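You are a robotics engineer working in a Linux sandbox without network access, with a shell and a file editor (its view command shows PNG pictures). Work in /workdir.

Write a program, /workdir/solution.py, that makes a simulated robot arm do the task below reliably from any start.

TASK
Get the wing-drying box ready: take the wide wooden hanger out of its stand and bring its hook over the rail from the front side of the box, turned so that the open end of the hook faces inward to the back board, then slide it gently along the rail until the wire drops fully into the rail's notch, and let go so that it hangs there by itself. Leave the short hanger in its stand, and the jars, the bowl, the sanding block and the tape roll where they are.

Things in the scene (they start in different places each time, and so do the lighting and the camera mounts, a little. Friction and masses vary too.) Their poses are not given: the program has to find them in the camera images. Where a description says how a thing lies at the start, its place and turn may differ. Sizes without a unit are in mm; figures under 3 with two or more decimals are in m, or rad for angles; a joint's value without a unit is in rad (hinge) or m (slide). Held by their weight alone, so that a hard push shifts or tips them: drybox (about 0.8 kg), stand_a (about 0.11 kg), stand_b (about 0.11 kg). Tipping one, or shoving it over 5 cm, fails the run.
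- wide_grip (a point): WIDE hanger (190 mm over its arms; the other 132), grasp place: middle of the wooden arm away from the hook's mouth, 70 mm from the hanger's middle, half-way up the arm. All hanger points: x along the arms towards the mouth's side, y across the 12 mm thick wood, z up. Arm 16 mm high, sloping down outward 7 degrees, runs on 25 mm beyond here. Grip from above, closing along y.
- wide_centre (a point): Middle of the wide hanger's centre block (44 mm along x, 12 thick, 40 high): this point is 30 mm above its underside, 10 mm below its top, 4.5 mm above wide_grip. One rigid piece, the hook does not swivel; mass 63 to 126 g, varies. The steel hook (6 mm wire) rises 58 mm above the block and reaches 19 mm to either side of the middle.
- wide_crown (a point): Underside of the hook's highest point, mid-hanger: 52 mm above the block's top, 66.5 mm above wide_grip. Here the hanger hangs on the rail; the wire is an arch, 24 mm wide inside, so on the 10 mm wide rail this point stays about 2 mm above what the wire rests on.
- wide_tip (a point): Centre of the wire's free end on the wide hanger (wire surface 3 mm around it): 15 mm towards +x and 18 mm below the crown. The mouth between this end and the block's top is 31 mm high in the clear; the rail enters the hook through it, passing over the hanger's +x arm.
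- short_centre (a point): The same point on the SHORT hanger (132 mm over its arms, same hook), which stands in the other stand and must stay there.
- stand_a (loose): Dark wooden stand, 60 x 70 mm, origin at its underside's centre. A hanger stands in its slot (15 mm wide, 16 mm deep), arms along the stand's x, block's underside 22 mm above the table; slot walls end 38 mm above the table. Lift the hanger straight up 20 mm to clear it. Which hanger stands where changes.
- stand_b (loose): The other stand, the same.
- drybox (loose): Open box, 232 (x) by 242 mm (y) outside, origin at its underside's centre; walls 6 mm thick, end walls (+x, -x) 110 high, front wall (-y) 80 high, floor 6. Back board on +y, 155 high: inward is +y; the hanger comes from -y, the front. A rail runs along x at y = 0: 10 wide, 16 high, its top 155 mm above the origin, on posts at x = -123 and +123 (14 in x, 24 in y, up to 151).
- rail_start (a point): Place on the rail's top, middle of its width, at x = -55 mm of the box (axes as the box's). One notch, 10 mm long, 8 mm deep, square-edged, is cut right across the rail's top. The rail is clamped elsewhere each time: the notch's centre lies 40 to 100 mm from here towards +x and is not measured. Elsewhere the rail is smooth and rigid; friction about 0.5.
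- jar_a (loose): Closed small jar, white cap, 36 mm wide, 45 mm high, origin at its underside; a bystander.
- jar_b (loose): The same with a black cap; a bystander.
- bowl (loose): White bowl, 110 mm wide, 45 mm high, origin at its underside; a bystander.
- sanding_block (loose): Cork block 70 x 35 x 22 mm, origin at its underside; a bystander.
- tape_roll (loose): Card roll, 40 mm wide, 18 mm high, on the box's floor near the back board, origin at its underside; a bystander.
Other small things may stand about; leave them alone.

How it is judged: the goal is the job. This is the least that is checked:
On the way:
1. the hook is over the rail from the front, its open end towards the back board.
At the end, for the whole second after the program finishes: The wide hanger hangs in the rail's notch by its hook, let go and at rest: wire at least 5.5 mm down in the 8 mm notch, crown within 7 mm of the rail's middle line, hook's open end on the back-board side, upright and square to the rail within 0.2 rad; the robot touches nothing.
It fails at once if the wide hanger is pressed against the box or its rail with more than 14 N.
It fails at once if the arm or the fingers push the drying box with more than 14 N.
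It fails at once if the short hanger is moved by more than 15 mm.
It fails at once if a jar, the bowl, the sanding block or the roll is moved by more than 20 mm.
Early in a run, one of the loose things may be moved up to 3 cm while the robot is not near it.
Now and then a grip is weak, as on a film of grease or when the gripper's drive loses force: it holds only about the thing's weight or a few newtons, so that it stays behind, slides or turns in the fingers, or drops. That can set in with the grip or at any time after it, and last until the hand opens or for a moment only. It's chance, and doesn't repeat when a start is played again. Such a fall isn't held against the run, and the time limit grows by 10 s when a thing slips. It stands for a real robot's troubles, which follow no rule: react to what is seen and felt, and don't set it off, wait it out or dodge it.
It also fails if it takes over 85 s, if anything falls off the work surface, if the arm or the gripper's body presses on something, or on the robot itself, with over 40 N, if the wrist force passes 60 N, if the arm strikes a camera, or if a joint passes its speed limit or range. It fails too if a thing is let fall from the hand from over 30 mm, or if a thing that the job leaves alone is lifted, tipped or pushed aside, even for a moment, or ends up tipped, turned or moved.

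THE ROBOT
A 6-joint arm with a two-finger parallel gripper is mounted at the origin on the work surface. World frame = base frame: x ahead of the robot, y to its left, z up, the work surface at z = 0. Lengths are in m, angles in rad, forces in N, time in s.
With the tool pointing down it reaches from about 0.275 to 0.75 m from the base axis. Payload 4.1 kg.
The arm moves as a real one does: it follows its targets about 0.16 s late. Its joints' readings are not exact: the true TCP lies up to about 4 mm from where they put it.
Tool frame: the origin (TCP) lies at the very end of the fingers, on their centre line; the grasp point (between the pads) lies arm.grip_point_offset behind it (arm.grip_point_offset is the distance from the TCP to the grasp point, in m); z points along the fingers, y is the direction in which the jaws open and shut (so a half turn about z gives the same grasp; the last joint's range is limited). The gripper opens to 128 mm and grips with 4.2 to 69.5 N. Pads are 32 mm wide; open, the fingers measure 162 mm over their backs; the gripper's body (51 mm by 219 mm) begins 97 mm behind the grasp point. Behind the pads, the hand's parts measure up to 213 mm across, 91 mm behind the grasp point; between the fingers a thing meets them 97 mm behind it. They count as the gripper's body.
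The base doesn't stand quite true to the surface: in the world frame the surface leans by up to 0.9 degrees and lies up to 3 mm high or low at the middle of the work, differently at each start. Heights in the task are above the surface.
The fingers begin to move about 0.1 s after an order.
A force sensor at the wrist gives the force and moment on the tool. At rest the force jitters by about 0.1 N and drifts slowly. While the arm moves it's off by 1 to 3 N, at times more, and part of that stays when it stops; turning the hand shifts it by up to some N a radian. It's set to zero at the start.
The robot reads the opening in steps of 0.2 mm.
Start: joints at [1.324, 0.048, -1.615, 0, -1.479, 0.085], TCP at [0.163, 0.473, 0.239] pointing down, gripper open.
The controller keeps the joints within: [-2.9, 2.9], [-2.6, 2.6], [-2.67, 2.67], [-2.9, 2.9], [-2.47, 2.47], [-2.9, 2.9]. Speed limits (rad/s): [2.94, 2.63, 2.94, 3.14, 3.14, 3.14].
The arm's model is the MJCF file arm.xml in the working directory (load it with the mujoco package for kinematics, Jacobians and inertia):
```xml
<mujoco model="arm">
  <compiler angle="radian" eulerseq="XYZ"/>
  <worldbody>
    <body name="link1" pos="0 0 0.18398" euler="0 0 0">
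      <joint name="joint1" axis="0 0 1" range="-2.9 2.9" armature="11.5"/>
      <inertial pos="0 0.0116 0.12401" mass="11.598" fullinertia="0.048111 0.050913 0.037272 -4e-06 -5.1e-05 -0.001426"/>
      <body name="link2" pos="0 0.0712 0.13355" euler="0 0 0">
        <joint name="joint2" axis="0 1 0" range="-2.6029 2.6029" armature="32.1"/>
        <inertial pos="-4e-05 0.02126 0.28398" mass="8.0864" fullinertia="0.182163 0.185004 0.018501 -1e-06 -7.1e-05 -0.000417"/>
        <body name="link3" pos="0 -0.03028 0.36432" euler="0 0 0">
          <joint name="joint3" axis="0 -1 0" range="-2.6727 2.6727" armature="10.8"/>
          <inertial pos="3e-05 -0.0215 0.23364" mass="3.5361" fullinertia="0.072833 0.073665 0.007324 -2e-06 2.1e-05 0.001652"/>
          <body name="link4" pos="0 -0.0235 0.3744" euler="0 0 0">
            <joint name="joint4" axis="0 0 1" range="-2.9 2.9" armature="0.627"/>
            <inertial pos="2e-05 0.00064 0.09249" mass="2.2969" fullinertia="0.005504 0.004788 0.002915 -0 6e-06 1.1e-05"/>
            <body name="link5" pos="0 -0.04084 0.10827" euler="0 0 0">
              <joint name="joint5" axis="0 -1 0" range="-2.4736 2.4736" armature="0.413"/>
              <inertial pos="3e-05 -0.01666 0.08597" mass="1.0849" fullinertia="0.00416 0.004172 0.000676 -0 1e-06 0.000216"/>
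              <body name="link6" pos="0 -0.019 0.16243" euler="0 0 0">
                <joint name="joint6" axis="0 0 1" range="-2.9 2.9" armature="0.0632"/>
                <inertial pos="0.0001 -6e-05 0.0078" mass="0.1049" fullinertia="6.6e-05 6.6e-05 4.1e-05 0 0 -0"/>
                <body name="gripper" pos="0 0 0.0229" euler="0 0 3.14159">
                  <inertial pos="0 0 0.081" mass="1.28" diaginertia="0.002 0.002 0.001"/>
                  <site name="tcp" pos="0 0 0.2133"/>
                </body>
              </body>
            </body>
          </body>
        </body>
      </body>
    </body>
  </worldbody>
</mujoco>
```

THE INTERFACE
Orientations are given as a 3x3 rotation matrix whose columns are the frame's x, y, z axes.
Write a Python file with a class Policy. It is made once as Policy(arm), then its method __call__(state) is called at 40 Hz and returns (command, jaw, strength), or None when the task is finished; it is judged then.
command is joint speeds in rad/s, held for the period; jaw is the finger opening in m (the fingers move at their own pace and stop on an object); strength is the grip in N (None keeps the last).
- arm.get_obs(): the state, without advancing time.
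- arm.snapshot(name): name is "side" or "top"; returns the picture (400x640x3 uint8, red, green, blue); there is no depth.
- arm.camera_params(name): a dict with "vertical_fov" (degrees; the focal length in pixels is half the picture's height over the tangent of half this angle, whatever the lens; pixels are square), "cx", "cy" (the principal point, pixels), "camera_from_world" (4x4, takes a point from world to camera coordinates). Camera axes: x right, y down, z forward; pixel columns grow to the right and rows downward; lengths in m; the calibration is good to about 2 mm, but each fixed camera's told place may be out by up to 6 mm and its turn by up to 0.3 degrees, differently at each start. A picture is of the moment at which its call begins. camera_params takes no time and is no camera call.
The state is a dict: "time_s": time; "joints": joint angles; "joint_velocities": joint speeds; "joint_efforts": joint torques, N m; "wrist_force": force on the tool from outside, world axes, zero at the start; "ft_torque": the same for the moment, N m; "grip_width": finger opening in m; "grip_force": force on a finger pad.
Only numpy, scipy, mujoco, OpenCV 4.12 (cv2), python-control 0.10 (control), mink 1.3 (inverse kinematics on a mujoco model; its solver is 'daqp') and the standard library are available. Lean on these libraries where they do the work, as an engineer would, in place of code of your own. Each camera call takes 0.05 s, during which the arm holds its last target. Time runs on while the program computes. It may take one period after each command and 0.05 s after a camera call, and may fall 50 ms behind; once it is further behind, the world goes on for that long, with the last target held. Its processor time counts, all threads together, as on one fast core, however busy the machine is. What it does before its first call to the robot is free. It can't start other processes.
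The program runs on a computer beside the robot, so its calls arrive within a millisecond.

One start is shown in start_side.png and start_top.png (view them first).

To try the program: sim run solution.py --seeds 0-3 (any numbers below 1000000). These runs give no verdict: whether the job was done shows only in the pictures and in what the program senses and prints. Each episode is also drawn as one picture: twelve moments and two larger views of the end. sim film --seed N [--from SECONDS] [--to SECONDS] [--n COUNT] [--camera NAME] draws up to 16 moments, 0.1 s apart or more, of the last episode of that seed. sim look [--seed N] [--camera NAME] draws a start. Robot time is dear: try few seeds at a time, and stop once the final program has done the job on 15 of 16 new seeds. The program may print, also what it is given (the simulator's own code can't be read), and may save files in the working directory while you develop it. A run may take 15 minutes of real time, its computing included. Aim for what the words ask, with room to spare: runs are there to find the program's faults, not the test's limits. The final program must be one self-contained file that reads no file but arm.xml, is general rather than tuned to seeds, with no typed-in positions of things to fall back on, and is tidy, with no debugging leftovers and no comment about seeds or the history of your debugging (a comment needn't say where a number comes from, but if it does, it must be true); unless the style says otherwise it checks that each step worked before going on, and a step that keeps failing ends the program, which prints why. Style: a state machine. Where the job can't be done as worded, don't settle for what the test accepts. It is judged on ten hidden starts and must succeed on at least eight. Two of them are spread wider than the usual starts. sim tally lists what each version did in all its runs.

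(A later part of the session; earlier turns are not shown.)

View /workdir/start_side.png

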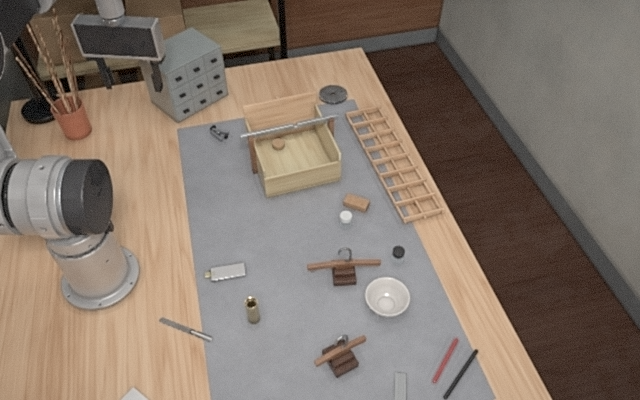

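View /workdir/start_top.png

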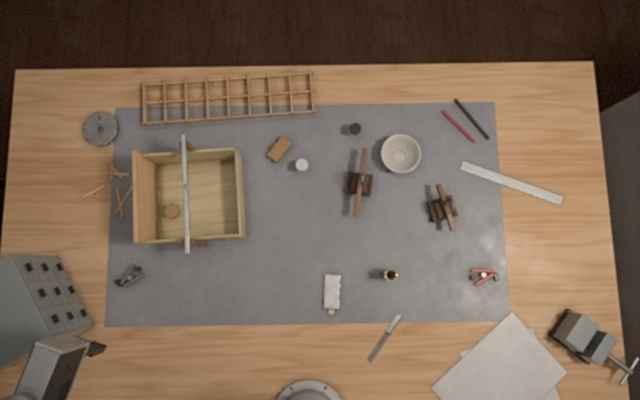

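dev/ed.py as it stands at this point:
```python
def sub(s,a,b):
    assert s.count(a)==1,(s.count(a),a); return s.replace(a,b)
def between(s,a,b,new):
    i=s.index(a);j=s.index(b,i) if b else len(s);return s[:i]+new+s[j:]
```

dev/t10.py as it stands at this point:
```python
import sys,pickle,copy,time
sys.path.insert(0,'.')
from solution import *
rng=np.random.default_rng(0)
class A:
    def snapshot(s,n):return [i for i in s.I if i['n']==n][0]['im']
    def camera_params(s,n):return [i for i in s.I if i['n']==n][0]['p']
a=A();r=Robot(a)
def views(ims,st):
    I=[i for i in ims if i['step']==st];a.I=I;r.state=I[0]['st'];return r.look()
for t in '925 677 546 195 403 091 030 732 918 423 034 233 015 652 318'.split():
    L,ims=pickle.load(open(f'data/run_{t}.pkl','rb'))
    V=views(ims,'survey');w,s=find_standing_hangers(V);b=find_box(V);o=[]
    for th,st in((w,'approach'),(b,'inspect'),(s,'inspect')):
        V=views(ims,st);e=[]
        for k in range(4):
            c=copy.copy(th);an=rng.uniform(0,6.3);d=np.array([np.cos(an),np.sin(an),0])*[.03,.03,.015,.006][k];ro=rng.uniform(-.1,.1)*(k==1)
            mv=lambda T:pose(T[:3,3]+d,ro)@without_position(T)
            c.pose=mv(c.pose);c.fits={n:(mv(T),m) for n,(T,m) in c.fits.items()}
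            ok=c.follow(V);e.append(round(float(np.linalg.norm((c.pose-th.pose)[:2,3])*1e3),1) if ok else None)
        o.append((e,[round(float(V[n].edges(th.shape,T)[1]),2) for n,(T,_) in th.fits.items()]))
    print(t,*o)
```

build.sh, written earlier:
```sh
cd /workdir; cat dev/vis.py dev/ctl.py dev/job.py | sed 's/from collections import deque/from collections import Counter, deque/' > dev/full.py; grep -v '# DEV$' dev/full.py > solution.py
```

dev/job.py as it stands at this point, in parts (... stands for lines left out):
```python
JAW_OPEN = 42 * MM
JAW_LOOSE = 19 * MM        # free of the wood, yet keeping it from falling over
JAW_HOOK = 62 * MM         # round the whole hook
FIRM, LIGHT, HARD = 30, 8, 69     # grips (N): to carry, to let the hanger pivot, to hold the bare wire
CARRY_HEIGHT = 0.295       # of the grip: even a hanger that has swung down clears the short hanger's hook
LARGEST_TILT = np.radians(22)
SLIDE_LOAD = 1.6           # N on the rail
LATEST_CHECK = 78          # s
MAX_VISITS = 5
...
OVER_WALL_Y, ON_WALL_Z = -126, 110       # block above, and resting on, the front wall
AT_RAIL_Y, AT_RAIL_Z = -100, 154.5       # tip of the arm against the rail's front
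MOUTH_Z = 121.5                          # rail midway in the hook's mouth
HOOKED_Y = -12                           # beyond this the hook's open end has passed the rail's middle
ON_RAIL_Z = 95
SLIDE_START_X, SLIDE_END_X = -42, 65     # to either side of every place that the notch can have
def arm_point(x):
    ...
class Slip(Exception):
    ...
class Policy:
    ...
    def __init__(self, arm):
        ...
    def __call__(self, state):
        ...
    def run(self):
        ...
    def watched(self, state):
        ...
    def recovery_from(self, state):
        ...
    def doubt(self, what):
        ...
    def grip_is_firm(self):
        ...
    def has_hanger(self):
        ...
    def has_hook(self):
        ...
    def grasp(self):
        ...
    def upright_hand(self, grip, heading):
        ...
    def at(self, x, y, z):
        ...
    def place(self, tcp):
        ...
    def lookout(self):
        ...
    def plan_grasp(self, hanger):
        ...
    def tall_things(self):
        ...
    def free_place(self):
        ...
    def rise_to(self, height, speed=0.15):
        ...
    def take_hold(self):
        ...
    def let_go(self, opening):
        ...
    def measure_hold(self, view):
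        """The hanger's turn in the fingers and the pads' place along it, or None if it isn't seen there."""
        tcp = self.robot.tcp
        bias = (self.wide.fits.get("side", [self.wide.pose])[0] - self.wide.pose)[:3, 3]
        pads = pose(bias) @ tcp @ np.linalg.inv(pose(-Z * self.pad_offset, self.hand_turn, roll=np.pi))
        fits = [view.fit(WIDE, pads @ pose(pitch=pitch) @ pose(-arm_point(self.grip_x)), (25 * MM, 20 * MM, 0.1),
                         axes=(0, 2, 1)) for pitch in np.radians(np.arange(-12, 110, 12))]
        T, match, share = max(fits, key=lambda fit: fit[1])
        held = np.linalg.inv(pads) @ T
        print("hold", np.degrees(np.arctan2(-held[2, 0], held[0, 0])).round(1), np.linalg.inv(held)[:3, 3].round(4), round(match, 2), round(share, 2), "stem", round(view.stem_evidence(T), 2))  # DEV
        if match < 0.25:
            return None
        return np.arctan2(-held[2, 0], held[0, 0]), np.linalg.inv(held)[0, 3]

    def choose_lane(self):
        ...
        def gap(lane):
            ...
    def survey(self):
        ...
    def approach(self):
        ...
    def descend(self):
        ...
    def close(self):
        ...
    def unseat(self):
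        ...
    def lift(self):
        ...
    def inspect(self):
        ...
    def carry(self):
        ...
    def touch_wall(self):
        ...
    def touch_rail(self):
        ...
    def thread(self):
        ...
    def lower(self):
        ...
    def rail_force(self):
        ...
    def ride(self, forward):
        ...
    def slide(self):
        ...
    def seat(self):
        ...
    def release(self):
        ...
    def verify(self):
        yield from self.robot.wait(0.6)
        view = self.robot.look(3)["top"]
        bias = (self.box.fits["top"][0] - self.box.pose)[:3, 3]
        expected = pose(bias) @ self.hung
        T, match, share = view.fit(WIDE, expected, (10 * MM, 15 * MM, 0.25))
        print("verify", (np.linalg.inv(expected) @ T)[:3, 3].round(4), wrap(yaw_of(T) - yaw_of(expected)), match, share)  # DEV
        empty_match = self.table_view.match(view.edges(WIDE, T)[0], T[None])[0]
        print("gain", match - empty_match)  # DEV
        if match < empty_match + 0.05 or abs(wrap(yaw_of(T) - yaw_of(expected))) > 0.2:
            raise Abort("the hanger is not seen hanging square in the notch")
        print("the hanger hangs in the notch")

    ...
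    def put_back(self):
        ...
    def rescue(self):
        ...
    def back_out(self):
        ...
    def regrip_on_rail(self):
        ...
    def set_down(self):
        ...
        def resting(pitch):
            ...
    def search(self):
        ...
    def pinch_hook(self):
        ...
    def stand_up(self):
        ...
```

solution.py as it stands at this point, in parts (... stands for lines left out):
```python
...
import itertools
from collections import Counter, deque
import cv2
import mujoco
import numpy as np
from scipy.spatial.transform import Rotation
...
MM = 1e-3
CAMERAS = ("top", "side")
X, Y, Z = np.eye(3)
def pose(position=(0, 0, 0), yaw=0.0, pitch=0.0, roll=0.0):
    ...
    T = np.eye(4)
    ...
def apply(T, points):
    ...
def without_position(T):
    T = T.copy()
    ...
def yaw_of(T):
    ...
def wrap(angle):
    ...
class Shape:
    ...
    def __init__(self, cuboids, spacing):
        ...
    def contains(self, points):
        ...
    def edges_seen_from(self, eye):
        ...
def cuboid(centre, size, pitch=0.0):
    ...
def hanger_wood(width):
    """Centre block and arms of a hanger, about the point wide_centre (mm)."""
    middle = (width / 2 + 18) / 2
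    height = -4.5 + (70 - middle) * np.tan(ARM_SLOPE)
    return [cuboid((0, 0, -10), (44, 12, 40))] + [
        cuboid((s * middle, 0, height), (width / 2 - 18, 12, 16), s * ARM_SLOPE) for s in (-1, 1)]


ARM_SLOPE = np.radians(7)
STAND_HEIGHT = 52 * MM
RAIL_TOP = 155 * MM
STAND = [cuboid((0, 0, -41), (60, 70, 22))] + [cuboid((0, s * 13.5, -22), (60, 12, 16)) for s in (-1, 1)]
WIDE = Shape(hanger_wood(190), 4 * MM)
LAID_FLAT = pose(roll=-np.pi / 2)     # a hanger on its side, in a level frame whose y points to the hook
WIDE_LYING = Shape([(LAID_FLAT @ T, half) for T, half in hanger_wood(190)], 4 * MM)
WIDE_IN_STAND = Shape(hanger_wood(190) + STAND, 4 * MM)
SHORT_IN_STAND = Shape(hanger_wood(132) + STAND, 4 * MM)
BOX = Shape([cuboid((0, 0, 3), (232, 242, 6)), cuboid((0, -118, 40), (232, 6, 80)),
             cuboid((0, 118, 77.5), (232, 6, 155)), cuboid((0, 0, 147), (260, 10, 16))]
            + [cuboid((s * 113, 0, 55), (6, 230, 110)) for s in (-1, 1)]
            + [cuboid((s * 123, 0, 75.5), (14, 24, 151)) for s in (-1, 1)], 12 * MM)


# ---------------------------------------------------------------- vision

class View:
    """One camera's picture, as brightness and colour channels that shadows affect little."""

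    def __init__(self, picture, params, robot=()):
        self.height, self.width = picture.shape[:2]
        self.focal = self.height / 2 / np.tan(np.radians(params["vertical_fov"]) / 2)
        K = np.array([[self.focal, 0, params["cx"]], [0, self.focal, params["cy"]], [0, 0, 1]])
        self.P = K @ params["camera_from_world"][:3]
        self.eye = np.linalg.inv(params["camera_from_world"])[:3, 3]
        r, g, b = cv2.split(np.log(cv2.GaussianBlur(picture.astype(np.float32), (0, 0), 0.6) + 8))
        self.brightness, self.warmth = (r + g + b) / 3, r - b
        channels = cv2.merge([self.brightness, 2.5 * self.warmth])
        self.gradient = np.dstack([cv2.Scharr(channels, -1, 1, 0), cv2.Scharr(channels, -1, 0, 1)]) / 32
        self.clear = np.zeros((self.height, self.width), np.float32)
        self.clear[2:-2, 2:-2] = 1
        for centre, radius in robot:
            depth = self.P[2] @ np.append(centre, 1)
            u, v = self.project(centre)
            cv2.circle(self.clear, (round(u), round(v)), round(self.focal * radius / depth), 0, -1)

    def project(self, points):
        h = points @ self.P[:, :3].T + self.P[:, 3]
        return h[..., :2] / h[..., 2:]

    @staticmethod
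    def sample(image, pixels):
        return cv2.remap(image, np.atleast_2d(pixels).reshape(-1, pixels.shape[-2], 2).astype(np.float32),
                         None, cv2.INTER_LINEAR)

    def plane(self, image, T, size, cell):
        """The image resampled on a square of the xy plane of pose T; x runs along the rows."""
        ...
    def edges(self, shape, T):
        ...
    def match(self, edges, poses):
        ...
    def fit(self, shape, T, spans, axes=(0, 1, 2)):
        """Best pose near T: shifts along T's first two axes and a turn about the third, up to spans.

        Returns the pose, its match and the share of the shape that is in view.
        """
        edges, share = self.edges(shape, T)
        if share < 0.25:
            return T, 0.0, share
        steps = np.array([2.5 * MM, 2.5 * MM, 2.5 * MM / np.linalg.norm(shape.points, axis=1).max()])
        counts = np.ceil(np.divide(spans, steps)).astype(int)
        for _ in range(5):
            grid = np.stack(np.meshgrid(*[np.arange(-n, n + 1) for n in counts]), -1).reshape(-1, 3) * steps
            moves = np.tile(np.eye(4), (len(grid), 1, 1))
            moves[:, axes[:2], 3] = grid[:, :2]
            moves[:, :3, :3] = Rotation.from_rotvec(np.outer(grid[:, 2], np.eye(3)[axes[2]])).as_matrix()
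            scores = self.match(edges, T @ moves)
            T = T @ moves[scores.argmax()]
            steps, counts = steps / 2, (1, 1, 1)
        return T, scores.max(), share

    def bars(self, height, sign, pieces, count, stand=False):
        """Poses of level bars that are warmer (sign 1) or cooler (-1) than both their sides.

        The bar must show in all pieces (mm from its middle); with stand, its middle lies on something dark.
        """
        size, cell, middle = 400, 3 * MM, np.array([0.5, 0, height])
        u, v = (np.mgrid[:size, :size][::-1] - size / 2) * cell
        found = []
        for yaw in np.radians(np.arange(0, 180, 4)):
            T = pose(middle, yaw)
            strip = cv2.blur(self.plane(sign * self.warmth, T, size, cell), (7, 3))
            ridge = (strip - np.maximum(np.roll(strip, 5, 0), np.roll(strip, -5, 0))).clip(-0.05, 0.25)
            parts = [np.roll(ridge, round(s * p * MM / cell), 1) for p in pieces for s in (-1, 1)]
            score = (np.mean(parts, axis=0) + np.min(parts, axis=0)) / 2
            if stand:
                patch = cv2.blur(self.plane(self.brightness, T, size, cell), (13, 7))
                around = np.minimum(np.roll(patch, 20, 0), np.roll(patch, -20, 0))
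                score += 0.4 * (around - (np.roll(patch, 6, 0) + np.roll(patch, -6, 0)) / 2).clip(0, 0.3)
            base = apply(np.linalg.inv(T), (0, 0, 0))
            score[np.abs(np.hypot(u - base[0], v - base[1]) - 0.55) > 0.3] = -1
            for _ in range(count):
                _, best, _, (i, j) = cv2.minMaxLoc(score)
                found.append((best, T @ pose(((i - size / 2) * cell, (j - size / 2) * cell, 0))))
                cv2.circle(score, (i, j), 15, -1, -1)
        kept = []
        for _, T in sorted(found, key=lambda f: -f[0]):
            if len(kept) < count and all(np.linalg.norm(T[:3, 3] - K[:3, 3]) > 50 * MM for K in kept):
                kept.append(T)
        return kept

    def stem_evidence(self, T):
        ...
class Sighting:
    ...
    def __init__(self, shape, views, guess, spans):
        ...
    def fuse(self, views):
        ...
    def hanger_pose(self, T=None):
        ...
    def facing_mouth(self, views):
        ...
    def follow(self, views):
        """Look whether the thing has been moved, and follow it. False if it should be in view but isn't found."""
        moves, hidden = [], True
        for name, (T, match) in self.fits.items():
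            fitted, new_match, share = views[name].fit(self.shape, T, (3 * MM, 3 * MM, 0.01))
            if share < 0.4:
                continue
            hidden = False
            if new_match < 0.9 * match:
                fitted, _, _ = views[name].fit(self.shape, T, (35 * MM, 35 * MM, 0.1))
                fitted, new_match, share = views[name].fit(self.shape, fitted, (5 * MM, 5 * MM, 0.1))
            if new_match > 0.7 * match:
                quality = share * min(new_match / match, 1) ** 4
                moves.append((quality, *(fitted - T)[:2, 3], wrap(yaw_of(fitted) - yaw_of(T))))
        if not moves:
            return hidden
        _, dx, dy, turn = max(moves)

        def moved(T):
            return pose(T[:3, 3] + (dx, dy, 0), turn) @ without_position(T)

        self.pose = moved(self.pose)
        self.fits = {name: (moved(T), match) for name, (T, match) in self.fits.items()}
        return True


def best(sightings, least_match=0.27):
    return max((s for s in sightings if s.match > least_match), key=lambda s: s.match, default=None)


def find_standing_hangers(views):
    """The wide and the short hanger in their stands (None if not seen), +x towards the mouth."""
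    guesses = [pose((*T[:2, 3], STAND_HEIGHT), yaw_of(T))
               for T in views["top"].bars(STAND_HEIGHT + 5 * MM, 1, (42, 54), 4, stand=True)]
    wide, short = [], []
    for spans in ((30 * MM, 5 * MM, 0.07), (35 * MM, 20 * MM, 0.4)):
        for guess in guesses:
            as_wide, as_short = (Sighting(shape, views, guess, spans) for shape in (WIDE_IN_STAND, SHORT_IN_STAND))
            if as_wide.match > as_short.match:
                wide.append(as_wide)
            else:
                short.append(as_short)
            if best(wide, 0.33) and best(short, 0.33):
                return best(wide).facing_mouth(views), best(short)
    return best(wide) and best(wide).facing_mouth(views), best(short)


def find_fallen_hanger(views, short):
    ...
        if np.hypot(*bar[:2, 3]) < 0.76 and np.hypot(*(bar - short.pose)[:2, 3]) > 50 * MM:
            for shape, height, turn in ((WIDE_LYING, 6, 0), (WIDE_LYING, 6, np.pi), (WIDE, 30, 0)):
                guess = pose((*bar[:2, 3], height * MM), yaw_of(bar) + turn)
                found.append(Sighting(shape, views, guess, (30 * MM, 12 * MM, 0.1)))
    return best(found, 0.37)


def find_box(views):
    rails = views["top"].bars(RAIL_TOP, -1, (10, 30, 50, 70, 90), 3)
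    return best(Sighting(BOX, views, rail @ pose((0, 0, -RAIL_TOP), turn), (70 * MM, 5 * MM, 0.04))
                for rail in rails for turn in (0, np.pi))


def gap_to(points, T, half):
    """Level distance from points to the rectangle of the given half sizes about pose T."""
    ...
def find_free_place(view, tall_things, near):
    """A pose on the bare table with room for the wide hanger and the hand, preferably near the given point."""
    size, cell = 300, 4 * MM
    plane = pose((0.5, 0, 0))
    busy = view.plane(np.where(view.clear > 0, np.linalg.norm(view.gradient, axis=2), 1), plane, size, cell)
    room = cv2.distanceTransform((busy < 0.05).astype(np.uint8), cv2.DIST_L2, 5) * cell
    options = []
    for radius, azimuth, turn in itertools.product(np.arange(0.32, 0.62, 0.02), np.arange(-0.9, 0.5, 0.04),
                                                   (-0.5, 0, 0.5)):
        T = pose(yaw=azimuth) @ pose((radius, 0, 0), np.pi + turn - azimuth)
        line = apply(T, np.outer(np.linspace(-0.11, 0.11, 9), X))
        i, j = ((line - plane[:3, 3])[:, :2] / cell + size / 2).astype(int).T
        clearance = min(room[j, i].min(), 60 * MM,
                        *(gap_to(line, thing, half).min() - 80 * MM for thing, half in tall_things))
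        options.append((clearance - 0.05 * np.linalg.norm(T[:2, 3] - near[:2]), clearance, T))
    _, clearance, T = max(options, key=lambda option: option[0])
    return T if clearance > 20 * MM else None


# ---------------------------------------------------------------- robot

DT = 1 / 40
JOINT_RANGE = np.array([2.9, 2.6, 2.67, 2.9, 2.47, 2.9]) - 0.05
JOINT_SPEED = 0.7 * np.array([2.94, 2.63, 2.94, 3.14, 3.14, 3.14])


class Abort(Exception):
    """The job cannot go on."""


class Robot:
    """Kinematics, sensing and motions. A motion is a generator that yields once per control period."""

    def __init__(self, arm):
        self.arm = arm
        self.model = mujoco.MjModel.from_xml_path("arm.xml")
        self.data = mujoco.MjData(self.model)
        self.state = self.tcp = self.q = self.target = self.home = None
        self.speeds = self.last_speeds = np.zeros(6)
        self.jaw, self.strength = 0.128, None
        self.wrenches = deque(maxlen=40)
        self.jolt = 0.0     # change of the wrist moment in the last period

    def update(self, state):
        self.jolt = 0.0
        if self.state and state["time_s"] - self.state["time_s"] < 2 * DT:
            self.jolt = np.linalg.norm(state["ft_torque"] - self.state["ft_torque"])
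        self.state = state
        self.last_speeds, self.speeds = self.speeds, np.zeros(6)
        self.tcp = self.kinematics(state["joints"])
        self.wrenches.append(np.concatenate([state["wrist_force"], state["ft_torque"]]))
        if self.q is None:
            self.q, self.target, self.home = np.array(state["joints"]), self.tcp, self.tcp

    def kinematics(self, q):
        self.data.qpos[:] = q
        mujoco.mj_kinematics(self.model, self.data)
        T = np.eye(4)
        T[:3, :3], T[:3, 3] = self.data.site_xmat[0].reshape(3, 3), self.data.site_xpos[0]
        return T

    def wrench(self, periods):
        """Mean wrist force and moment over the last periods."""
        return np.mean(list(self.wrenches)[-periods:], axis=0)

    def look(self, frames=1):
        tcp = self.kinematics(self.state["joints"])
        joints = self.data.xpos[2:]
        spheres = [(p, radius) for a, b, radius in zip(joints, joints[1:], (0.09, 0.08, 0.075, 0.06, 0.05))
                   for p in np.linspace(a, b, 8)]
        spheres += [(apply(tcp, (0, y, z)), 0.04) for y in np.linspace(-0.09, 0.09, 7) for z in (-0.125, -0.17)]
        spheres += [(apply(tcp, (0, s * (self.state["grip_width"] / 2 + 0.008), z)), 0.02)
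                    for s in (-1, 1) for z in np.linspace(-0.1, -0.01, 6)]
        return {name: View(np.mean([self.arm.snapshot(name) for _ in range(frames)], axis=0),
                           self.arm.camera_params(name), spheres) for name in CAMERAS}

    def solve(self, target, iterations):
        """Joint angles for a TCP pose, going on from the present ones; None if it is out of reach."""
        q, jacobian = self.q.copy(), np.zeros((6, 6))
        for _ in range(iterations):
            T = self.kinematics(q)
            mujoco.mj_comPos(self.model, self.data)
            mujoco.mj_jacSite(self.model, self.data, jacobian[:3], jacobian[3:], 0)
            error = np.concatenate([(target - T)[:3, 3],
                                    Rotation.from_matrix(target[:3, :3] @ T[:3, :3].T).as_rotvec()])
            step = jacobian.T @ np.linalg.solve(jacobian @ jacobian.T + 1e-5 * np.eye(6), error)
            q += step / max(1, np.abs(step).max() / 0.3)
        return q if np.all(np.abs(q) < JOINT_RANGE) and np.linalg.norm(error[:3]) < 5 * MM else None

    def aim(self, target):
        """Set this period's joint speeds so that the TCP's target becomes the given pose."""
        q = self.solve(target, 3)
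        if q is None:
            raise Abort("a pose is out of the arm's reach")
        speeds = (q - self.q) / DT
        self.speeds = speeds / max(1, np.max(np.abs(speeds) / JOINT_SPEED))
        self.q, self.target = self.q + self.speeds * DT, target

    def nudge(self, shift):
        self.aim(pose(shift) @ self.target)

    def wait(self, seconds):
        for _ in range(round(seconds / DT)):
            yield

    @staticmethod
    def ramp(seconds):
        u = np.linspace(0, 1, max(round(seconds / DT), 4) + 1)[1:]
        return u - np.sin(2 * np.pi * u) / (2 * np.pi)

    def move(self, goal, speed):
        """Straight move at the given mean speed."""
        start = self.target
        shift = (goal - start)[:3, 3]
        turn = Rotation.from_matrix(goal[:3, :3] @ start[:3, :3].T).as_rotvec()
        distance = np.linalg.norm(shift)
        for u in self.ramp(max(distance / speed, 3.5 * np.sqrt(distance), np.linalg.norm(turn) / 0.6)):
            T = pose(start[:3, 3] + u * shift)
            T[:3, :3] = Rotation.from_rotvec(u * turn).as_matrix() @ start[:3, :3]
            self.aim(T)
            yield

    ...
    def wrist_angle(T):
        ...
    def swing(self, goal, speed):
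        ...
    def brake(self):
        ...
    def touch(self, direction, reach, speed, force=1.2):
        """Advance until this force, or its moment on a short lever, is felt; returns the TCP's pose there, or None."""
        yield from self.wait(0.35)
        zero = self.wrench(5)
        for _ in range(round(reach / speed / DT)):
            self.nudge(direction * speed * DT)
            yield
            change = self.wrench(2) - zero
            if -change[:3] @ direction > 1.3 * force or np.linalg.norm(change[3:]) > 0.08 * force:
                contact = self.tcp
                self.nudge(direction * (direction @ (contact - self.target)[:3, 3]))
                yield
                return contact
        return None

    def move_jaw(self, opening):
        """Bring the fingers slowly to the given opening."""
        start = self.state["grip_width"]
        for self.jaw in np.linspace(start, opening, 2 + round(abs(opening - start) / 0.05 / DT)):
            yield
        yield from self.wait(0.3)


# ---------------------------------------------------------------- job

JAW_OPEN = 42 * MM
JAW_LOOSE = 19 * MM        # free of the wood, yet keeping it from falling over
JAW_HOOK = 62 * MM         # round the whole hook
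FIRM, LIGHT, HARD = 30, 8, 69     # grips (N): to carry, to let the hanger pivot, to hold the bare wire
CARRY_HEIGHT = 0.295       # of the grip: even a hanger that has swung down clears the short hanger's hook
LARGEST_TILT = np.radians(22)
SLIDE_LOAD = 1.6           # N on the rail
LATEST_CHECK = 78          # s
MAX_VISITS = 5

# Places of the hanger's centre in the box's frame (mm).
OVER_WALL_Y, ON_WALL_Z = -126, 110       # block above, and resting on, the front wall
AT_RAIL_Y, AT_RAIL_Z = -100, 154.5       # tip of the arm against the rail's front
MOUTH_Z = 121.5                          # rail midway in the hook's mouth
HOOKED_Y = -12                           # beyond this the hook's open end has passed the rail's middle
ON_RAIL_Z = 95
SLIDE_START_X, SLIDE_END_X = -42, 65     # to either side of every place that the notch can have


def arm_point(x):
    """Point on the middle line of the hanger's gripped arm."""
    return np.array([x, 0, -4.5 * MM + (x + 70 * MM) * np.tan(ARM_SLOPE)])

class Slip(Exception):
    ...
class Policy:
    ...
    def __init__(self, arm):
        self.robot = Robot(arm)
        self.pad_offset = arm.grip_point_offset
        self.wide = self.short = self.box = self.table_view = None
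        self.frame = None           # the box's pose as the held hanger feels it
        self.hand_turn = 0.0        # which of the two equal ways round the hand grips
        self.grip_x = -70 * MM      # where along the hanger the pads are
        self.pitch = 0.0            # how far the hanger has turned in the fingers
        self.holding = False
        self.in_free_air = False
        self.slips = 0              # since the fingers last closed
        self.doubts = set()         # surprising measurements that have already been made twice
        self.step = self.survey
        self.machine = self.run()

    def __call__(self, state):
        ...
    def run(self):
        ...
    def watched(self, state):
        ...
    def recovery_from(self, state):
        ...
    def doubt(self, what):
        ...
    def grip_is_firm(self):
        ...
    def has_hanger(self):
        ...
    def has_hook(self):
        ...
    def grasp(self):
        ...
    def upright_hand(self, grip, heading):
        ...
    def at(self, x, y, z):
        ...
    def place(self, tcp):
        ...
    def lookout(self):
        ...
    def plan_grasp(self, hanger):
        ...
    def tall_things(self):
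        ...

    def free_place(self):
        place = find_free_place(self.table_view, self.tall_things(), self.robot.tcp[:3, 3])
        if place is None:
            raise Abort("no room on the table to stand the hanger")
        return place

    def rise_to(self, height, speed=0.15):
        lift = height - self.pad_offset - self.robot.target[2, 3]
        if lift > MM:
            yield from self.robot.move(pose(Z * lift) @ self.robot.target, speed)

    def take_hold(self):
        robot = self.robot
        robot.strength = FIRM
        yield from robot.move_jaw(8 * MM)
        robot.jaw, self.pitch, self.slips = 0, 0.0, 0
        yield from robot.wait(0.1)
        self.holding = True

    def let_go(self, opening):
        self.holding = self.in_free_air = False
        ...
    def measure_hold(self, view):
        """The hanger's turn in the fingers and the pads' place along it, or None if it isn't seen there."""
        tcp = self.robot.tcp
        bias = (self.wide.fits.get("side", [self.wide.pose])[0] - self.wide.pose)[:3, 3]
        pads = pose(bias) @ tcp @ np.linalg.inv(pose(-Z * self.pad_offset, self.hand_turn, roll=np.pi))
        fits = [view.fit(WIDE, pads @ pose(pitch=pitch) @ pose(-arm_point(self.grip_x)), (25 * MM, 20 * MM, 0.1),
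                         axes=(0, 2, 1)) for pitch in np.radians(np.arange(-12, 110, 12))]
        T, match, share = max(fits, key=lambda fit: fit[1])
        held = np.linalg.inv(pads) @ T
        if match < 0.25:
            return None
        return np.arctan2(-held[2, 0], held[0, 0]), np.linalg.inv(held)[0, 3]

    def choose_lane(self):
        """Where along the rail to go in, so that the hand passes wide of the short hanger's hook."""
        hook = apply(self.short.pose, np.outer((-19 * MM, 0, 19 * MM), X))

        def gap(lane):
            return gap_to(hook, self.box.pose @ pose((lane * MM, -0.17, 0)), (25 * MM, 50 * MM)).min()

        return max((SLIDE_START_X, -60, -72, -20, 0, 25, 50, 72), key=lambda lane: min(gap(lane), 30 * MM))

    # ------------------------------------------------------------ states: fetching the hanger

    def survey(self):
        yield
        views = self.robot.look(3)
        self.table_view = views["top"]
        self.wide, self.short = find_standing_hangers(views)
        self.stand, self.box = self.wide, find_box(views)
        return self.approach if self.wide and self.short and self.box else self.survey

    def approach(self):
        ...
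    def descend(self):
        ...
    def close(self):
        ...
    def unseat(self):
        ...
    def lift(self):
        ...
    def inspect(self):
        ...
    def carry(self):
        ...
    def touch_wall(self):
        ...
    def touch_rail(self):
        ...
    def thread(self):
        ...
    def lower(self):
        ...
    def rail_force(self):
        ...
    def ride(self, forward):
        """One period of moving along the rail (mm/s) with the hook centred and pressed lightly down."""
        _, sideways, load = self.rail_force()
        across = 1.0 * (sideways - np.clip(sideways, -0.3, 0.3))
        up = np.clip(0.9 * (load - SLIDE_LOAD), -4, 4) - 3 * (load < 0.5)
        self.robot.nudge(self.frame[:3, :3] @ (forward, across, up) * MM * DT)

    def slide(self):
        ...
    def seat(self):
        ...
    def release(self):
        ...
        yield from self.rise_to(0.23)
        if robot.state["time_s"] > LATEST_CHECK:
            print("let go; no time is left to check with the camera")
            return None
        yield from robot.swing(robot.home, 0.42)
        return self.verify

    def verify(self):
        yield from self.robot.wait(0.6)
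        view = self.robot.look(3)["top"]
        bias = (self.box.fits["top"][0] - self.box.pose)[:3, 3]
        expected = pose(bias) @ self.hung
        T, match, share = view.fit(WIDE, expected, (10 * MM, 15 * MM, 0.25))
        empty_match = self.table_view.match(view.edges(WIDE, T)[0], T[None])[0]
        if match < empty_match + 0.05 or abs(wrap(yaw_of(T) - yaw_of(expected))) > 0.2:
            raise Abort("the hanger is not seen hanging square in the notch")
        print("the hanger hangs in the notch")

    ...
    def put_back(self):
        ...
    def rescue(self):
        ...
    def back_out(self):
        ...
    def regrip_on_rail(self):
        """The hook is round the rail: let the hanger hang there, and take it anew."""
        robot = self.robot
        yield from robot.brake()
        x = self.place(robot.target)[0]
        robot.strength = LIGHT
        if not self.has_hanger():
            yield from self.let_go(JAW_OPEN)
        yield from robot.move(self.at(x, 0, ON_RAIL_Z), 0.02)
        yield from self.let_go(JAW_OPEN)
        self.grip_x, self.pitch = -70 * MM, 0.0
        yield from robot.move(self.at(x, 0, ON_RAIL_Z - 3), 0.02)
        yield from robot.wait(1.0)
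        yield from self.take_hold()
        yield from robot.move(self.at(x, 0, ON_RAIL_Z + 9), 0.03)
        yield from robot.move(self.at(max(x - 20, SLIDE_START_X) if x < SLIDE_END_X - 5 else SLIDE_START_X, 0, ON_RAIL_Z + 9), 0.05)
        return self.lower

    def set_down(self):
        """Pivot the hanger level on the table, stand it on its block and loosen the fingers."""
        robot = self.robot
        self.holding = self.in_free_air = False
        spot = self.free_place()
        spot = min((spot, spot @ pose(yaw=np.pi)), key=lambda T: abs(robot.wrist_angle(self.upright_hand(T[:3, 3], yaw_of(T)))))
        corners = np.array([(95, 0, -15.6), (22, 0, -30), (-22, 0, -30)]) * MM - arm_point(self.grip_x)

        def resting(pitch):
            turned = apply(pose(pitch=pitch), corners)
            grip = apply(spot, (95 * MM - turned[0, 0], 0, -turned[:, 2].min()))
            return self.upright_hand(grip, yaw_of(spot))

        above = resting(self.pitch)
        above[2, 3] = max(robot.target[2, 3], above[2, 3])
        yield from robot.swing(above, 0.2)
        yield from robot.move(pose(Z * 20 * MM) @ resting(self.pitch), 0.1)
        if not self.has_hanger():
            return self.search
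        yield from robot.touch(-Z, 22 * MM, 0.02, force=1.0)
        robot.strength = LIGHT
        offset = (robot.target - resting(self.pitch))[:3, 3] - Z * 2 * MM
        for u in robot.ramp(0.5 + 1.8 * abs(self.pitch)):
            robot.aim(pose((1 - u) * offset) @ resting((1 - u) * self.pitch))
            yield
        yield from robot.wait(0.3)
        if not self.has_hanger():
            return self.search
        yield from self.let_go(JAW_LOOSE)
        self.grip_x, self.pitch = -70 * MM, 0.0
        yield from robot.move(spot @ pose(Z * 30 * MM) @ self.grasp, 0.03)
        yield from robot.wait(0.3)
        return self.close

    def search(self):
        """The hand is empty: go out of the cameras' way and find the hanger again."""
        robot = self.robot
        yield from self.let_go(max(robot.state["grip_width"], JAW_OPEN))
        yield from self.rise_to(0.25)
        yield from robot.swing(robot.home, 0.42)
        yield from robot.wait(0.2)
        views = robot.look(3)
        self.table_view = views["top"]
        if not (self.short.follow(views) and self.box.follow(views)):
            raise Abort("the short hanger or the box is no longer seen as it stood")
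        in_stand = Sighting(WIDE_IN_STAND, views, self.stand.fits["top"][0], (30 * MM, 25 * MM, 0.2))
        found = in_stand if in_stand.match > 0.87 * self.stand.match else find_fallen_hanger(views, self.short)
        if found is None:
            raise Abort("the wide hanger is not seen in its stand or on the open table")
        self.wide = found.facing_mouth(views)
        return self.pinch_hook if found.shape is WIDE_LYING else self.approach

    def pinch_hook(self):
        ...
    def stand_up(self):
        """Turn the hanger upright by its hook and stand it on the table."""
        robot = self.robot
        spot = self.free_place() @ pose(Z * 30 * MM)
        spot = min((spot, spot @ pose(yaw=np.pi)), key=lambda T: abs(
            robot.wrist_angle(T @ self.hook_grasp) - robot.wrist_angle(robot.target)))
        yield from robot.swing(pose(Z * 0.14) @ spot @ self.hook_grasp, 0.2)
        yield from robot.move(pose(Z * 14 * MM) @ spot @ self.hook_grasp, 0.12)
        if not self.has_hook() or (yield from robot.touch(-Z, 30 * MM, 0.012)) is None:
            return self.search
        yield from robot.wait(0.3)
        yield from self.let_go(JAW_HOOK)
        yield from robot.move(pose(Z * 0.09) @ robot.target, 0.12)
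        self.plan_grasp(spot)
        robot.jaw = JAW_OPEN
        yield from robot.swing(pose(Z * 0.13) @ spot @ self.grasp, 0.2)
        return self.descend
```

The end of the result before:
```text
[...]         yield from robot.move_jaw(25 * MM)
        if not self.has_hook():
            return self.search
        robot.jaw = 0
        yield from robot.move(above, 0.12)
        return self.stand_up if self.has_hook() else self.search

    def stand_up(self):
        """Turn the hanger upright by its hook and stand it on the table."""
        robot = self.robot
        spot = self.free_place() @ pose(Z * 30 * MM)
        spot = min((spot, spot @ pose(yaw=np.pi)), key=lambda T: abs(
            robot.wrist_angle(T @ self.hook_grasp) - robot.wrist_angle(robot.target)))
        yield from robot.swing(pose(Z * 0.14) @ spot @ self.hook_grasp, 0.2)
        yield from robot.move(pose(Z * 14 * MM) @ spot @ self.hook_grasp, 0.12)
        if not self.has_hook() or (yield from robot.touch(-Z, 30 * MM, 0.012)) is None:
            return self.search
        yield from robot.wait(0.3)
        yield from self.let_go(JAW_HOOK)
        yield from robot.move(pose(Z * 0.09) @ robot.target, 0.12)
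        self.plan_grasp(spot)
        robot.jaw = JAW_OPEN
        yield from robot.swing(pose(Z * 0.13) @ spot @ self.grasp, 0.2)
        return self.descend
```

```bash
cd /workdir; python - <<'E'
import sys;sys.path.insert(0,'dev')
from ed import *
v=open('dev/vis.py').read()
v=sub(v,'(3 * MM, 3 * MM, 0.01))','(10 * MM, 10 * MM, 0.01))')
v=sub(v,'_, best, _, (i, j) = cv2.minMaxLoc(score)\n                found.append((best,','_, peak, _, (i, j) = cv2.minMaxLoc(score)\n                found.append((peak,')
v=sub(v,'(None if not seen), +x towards the mouth.','(None if not seen); searches wider if need be.')
v=sub(v,'"""One camera\'s picture, as brightness and colour channels that shadows affect little."""','"""One camera\'s picture as log brightness and warmth (red over blue), with the robot\'s spheres masked out."""')
v=sub(v,"shifts along T's first two axes and a turn about the third, up to spans.","shifts along two of T's axes and a turn about the third, up to spans.")
v=sub(v,'STAND_HEIGHT = 52 * MM\n','STAND_HEIGHT = 52 * MM                # of a hanger\'s centre in its stand\n')
v=sub(v,'def best(sightings, least_match=0.27):\n','def best(sightings, least_match=0.27):\n    """The best-matching sighting, or None if none is good enough."""\n')
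v=sub(v,'def find_box(views):\n','def find_box(views):\n    """The box, found by its grey rail; the unequal front and back tell which way it faces."""\n')
open('dev/vis.py','w').write(v)
c=open('dev/ctl.py').read()
c=sub(c,'''        for self.jaw in np.linspace(start, opening, 2 + round(abs(opening - start) / 0.05 / DT)):
''','''        for jaw in np.linspace(start, opening, 2 + round(abs(opening - start) / 0.05 / DT)):
            self.jaw = jaw
''')
c=sub(c,'    def look(self, frames=1):\n','    def look(self, frames=1):\n        """Both cameras\' views, each the mean of some frames."""\n')
c=sub(c,'''    def wait(self, seconds):''','''    @staticmethod
    def wait(seconds):''')
c=sub(c,'''    def ramp(seconds):
''','''    def ramp(seconds):
        """Smooth progress from 0 to 1, one value per period."""
''')
c=sub(c,'"""Straight move at the given mean speed."""','"""Straight move at no more than the given mean speed."""')
c=sub(c,'> 1.3 * force','> 1.6 * force')
c=sub(c,'''"""Advance until this force, or its moment on a short lever, is felt; returns the TCP's pose there, or None."""''','''"""Advance until about this force is felt; returns the TCP's pose there, or None.

        The moment is the steadier signal; the force catches contacts that have no lever.
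        """''')
open('dev/ctl.py','w').write(c)
j=open('dev/job.py').read()
j=sub(j,'= -42, 65     # to either side of every place that the notch can have','= -55, 62     # from rail_start to beyond the farthest place of the notch')
j=sub(j,'(SLIDE_START_X, -60, -72, -20, 0, 25, 50, 72)','(SLIDE_START_X, -65, -35, -15, 5, 25, 45, 65)')
j=sub(j,'LARGEST_TILT = np.radians(22)','LARGEST_TILT = np.radians(22)     # turn in the fingers that tilting the hand can make up for')
j=sub(j,'LATEST_CHECK = 78          # s','LATEST_CHECK = 78          # s; after this there is no time for the last look')
j=sub(j,'MAX_VISITS = 5','MAX_VISITS = 5             # to any one state')
j=between(j,'        self.wide = self.short =','        self.frame = None','''        self.wide = self.short = self.box = self.stand = None     # sightings
        self.table_view = None      # top view with the arm out of the way
        self.standing = None        # pose of the hanger about to be gripped
        self.picked_at = None       # TCP pose at which it was gripped
        self.hook_grasp = None      # TCP pose in the frame of a hanger held by its hook
        self.empty_wrench = None    # wrist reading with the hand empty
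        self.free_wrench = None     # wrist reading with the hanger just above the rail
        self.lane = None            # x in the box at which the hanger goes in (mm)
        self.rail_z = None          # height of the hanger's centre while it rides on the rail (mm)
        self.hung = None            # pose of the hanger in the notch
''')
j=sub(j,'that have already been made twice','that have come up before')
j=sub(j,'        self.holding = False\n        self.in_free_air = False\n','        self.holding = False        # whether a firm grip is expected\n        self.in_free_air = False    # whether no contact is expected\n')
j=between(j,'    def rise_to','    def take_hold','''    def rise_to(self, height, speed=0.15):
        """Bring the pads straight up to this height, or as near it as the arm reaches with ease."""
        robot = self.robot
        lift = height - self.pad_offset - robot.target[2, 3]
        while lift > 0 and robot.solve(pose(Z * (lift + 40 * MM)) @ robot.target, 15) is None:
            lift -= 20 * MM
        if lift > MM:
            yield from robot.move(pose(Z * lift) @ robot.target, speed)

''')
j=sub(j,'        yield from robot.move(self.at(max(x - 20, SLIDE_START_X) if x < SLIDE_END_X - 5 else SLIDE_START_X, 0, ON_RAIL_Z + 9), 0.05)\n','''        restart = max(x - 20, SLIDE_START_X) if x < SLIDE_END_X - 5 else SLIDE_START_X
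        yield from robot.move(self.at(restart, 0, ON_RAIL_Z + 9), 0.05)
''')
j=sub(j,'spot @ pose(yaw=np.pi)), key=lambda T: abs(robot.wrist_angle(self.upright_hand(T[:3, 3], yaw_of(T)))))','spot @ pose(yaw=np.pi)),\n                   key=lambda T: abs(robot.wrist_angle(self.upright_hand(T[:3, 3], yaw_of(T)))))')
j=sub(j,'across = 1.0 * (sideways - np.clip(sideways, -0.3, 0.3))','across = sideways - np.clip(sideways, -0.3, 0.3)')
j=sub(j,'0.87 * self.stand','0.8 * self.stand')
j=sub(j,'T, match, share = view.fit(WIDE, expected','T, match, _ = view.fit(WIDE, expected').replace(', match, share)  # DEV',', match)  # DEV')
j=sub(j,'T, match, share = max(fits','T, match, _ = max(fits').replace(' round(share, 2),','')
j=sub(j,'''        return self.approach if self.wide and self.short and self.box else self.survey''','''        missing = [name for name in ("wide", "short", "box") if getattr(self, name) is None]
        if missing:
            print("not found in the pictures:", ", ".join(missing))
        return self.survey if missing else self.approach''')
j=sub(j,'''    def survey(self):
        yield
''','''    def survey(self):
        yield from self.robot.wait(DT)
''')
j=sub(j,'''    def verify(self):
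''','''    def verify(self):
        """See the hanger where the notch was felt, square to the rail, and where there was none before."""
''')
open('dev/job.py','w').write(j)
E
sh dev/build.sh; awk 'length>120' solution.py; python -m pyflakes solution.py 2>/dev/null; grep -n -i 'seed\|DEV' solution.py; OMP_NUM_THREADS=1 python dev/t10.py | cut -c1-150; sed -n '/def tall_things/,/def unseat/p' solution.py; sim run solution.py --seeds 100-107
```

```text
925 ([0.5, 0.6, 1.0, 0.5], [0.08, 0.78]) ([0.2, 0.2, 0.0, 0.1], [1.0, 0.43]) ([0.2, 0.3, 2.6, 0.3], [0.51, 1.0])
677 ([0.2, 0.2, 0.1, 0.2], [0.0, 1.0]) ([0.3, 0.2, 2.3, 0.2], [1.0, 0.59]) ([0.7, 0.6, 0.8, 0.7], [1.0, 1.0])
546 ([0.3, 0.3, 1.9, 0.4], [0.0, 1.0]) ([0.6, 0.7, 1.9, 0.7], [1.0, 0.38]) ([0.3, 0.3, 0.6, 0.1], [1.0, 0.07])
195 ([0.2, 0.1, 0.2, 0.2], [0.0, 1.0]) ([0.1, 0.5, 1.1, 0.2], [1.0, 0.46]) ([1.0, 0.8, 0.7, 0.8], [0.92, 0.39])
403 ([0.1, 0.1, 0.5, 0.3], [0.89, 0.52]) ([0.9, 0.8, 2.0, 0.8], [1.0, 0.47]) ([0.2, 0.3, 2.5, 0.2], [0.0, 1.0])
091 ([0.8, 0.7, 0.3, 0.7], [0.91, 1.0]) ([0.3, 0.1, 0.4, 0.2], [1.0, 0.42]) ([0.4, 0.4, 2.5, 0.4], [0.0, 1.0])
030 ([0.2, 0.1, 2.6, 0.2], [0.0, 1.0]) ([0.1, 0.1, 2.4, 0.0], [1.0, 0.59]) ([0.2, 0.1, 2.2, 0.5], [0.93, 1.0])
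732 ([0.1, 0.8, 0.3, 0.3], [0.0, 1.0]) ([0.1, 1.5, 0.0, 0.1], [1.0, 0.56]) ([0.7, 0.4, 1.9, 0.4], [0.97, 0.67])
918 ([0.5, 0.6, 2.4, 0.5], [0.0, 1.0]) ([0.1, 0.1, 6.7, 0.3], [1.0, 0.43]) ([0.5, 0.4, 1.7, 0.6], [1.0, 0.9])
423 ([0.4, 0.2, 0.2, 0.3], [0.0, 1.0]) ([0.1, 0.0, 6.2, 6.3], [1.0, 0.63]) ([0.2, 0.2, 2.7, 0.3], [0.0, 1.0])
034 ([0.6, 30.0, 1.1, 0.3], [0.0, 0.64]) ([0.2, 0.3, 2.5, 0.3], [1.0, 0.41]) ([2.6, 2.5, 0.8, 2.5], [0.0, 1.0])
233 ([1.0, 0.8, 0.9, 1.0], [0.03, 1.0]) ([0.4, 0.4, 1.3, 0.5], [1.0, 0.64]) ([0.8, 0.8, 0.7, 0.8], [1.0, 0.49])
015 ([0.2, 0.3, 2.6, 0.3], [0.0, 1.0]) ([0.1, 0.1, 0.1, 0.2], [1.0, 0.61]) ([0.1, 0.2, 1.7, 0.2], [0.0, 1.0])
652 ([0.2, 0.2, 0.4, 0.5], [0.0, 0.88]) ([0.1, 0.1, 4.0, 0.0], [1.0, 0.68]) ([0.6, 0.5, 1.7, 0.5], [0.0, 1.0])
318 ([0.2, 0.2, 2.7, 0.2], [0.0, 1.0]) ([0.2, 0.2, 0.9, 0.1], [1.0, 0.47]) ([0.1, 0.1, 0.1, 0.2], [0.02, 1.0])
    def tall_things(self):
        return [(self.box.pose, (130 * MM, 121 * MM)), (self.short.pose, (20 * MM, 0))]

    def free_place(self):
        place = find_free_place(self.table_view, self.tall_things(), self.robot.tcp[:3, 3])
        if place is None:
            raise Abort("no room on the table to stand the hanger")
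        return place

    def rise_to(self, height, speed=0.15):
        """Bring the pads straight up to this height, or as near it as the arm reaches with ease."""
        robot = self.robot
        lift = height - self.pad_offset - robot.target[2, 3]
        while lift > 0 and robot.solve(pose(Z * (lift + 40 * MM)) @ robot.target, 15) is None:
            lift -= 20 * MM
        if lift > MM:
            yield from robot.move(pose(Z * lift) @ robot.target, speed)

    def take_hold(self):
        robot = self.robot
        robot.strength = FIRM
        yield from robot.move_jaw(8 * MM)
        robot.jaw, self.pitch, self.slips = 0, 0.0, 0
        yield from robot.wait(0.1)
        self.holding = True

    def let_go(self, opening):
        self.holding = self.in_free_air = False
        yield from self.robot.move_jaw(opening)

    def measure_hold(self, view):
        """The hanger's turn in the fingers and the pads' place along it, or None if it isn't seen there."""
        tcp = self.robot.tcp
        bias = (self.wide.fits.get("side", [self.wide.pose])[0] - self.wide.pose)[:3, 3]
        pads = pose(bias) @ tcp @ np.linalg.inv(pose(-Z * self.pad_offset, self.hand_turn, roll=np.pi))
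        fits = [view.fit(WIDE, pads @ pose(pitch=pitch) @ pose(-arm_point(self.grip_x)), (25 * MM, 20 * MM, 0.1),
                         axes=(0, 2, 1)) for pitch in np.radians(np.arange(-12, 110, 12))]
        T, match, _ = max(fits, key=lambda fit: fit[1])
        held = np.linalg.inv(pads) @ T
        if match < 0.25:
            return None
        return np.arctan2(-held[2, 0], held[0, 0]), np.linalg.inv(held)[0, 3]

    def choose_lane(self):
        """Where along the rail to go in, so that the hand passes wide of the short hanger's hook."""
        hook = apply(self.short.pose, np.outer((-19 * MM, 0, 19 * MM), X))

        def gap(lane):
            return gap_to(hook, self.box.pose @ pose((lane * MM, -0.17, 0)), (25 * MM, 50 * MM)).min()

        return max((SLIDE_START_X, -65, -35, -15, 5, 25, 45, 65), key=lambda lane: min(gap(lane), 30 * MM))

    # ------------------------------------------------------------ states: fetching the hanger

    def survey(self):
        yield from self.robot.wait(DT)
        views = self.robot.look(3)
        self.table_view = views["top"]
        self.wide, self.short = find_standing_hangers(views)
        self.stand, self.box = self.wide, find_box(views)
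        missing = [name for name in ("wide", "short", "box") if getattr(self, name) is None]
        if missing:
            print("not found in the pictures:", ", ".join(missing))
        return self.survey if missing else self.approach

    def approach(self):
        """Go over the hanger, looking from high and from low whether it has been moved meanwhile."""
        robot = self.robot
        self.plan_grasp(self.wide.hanger_pose())
        robot.jaw, robot.strength = JAW_OPEN, FIRM
        yield from self.rise_to(0.2)
        for height, speed in ((0.17, 0.42), (0.05, 0.15)):
            yield from robot.swing(pose(Z * height) @ self.standing @ self.grasp, speed)
            yield from robot.wait(0.15)
            if not self.wide.follow(robot.look()):
                return self.search
            self.standing = self.wide.hanger_pose()
        return self.descend

    def descend(self):
        robot = self.robot
        yield from robot.move(pose(Z * 28 * MM) @ self.standing @ self.grasp, 0.1)
        if (yield from robot.touch(-Z, 28 * MM, 0.025, force=2.5)) is not None:
            print("the fingers met something on the way down")
            return self.search
        yield from robot.wait(0.3)
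        return self.close

    def close(self):
        self.empty_wrench = self.robot.wrench(6)
        self.picked_at = self.robot.target
        yield from self.take_hold()
        return self.unseat

    def unseat(self):
seed 100: ran (60.06 s, 1.31 s of it while the program computed)
  peaks (forces smoothed over 0.04 s; joint_speed as a share of its limit): {'wrist_N': 4.36, 'joint_speed': 0.6}
  printed:
    41.5 s, seat: the wire is not fully down in the notch
    the wire is 7.8 mm down in the notch
    the hanger hangs in the notch
seed 101: ran (51.37 s, 1.22 s of it while the program computed)
  peaks (forces smoothed over 0.04 s; joint_speed as a share of its limit): {'wrist_N': 4.32, 'joint_speed': 0.6}
  printed:
    the wire is 7.8 mm down in the notch
    the hanger hangs in the notch
seed 102: ran (50.84 s, 1.04 s of it while the program computed)
  peaks (forces smoothed over 0.04 s; joint_speed as a share of its limit): {'wrist_N': 4.6, 'joint_speed': 0.6}
  printed:
    8.8 s, unseat: the grip has gone weak
    the wire is 8.0 mm down in the notch
    the hanger hangs in the notch
seed 103: ran (50.31 s, 1.26 s of it while the program computed)
  peaks (forces smoothed over 0.04 s; joint_speed as a share of its limit): {'wrist_N': 4.98, 'joint_speed': 0.59}
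  printed:
    9.6 s, unseat: the hanger feels too light
    the wire is 8.0 mm down in the notch
    the hanger hangs in the notch
seed 104: ran (49.23 s, 1.35 s of it while the program computed)
  peaks (forces smoothed over 0.04 s; joint_speed as a share of its limit): {'wrist_N': 5.01, 'joint_speed': 0.6}
  printed:
    the wire is 8.1 mm down in the notch
    the hanger hangs in the notch
seed 105: ran (47.38 s, 1.38 s of it while the program computed)
  peaks (forces smoothed over 0.04 s; joint_speed as a share of its limit): {'wrist_N': 4.09, 'joint_speed': 0.6}
  printed:
    the wire is 8.1 mm down in the notch
    the hanger hangs in the notch
seed 106: ran (47.36 s, 1.08 s of it while the program computed)
  peaks (forces smoothed over 0.04 s; joint_speed as a share of its limit): {'wrist_N': 4.61, 'joint_speed': 0.6}
  printed:
    9.1 s, unseat: the grip has gone weak
    the wire is 7.7 mm down in the notch
    the hanger hangs in the notch
seed 107: ran (46.37 s, 1.27 s of it while the program computed)
  peaks (forces smoothed over 0.04 s; joint_speed as a share of its limit): {'wrist_N': 3.6, 'joint_speed': 0.59}
  printed:
    the wire is 8.1 mm down in the notch
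    the hanger hangs in the notch
seed 100 drawn, picture: /workdir/pics/film_68_100.png
seed 101 drawn, picture: /workdir/pics/film_68_101.png
seed 102 drawn, picture: /workdir/pics/film_68_102.png
seed 103 drawn, picture: /workdir/pics/film_68_103.png
seed 104 drawn, picture: /workdir/pics/film_68_104.png
seed 105 drawn, picture: /workdir/pics/film_68_105.png
seed 106 drawn, picture: /workdir/pics/film_68_106.png
seed 107 drawn, picture: /workdir/pics/film_68_107.png
8 run
```

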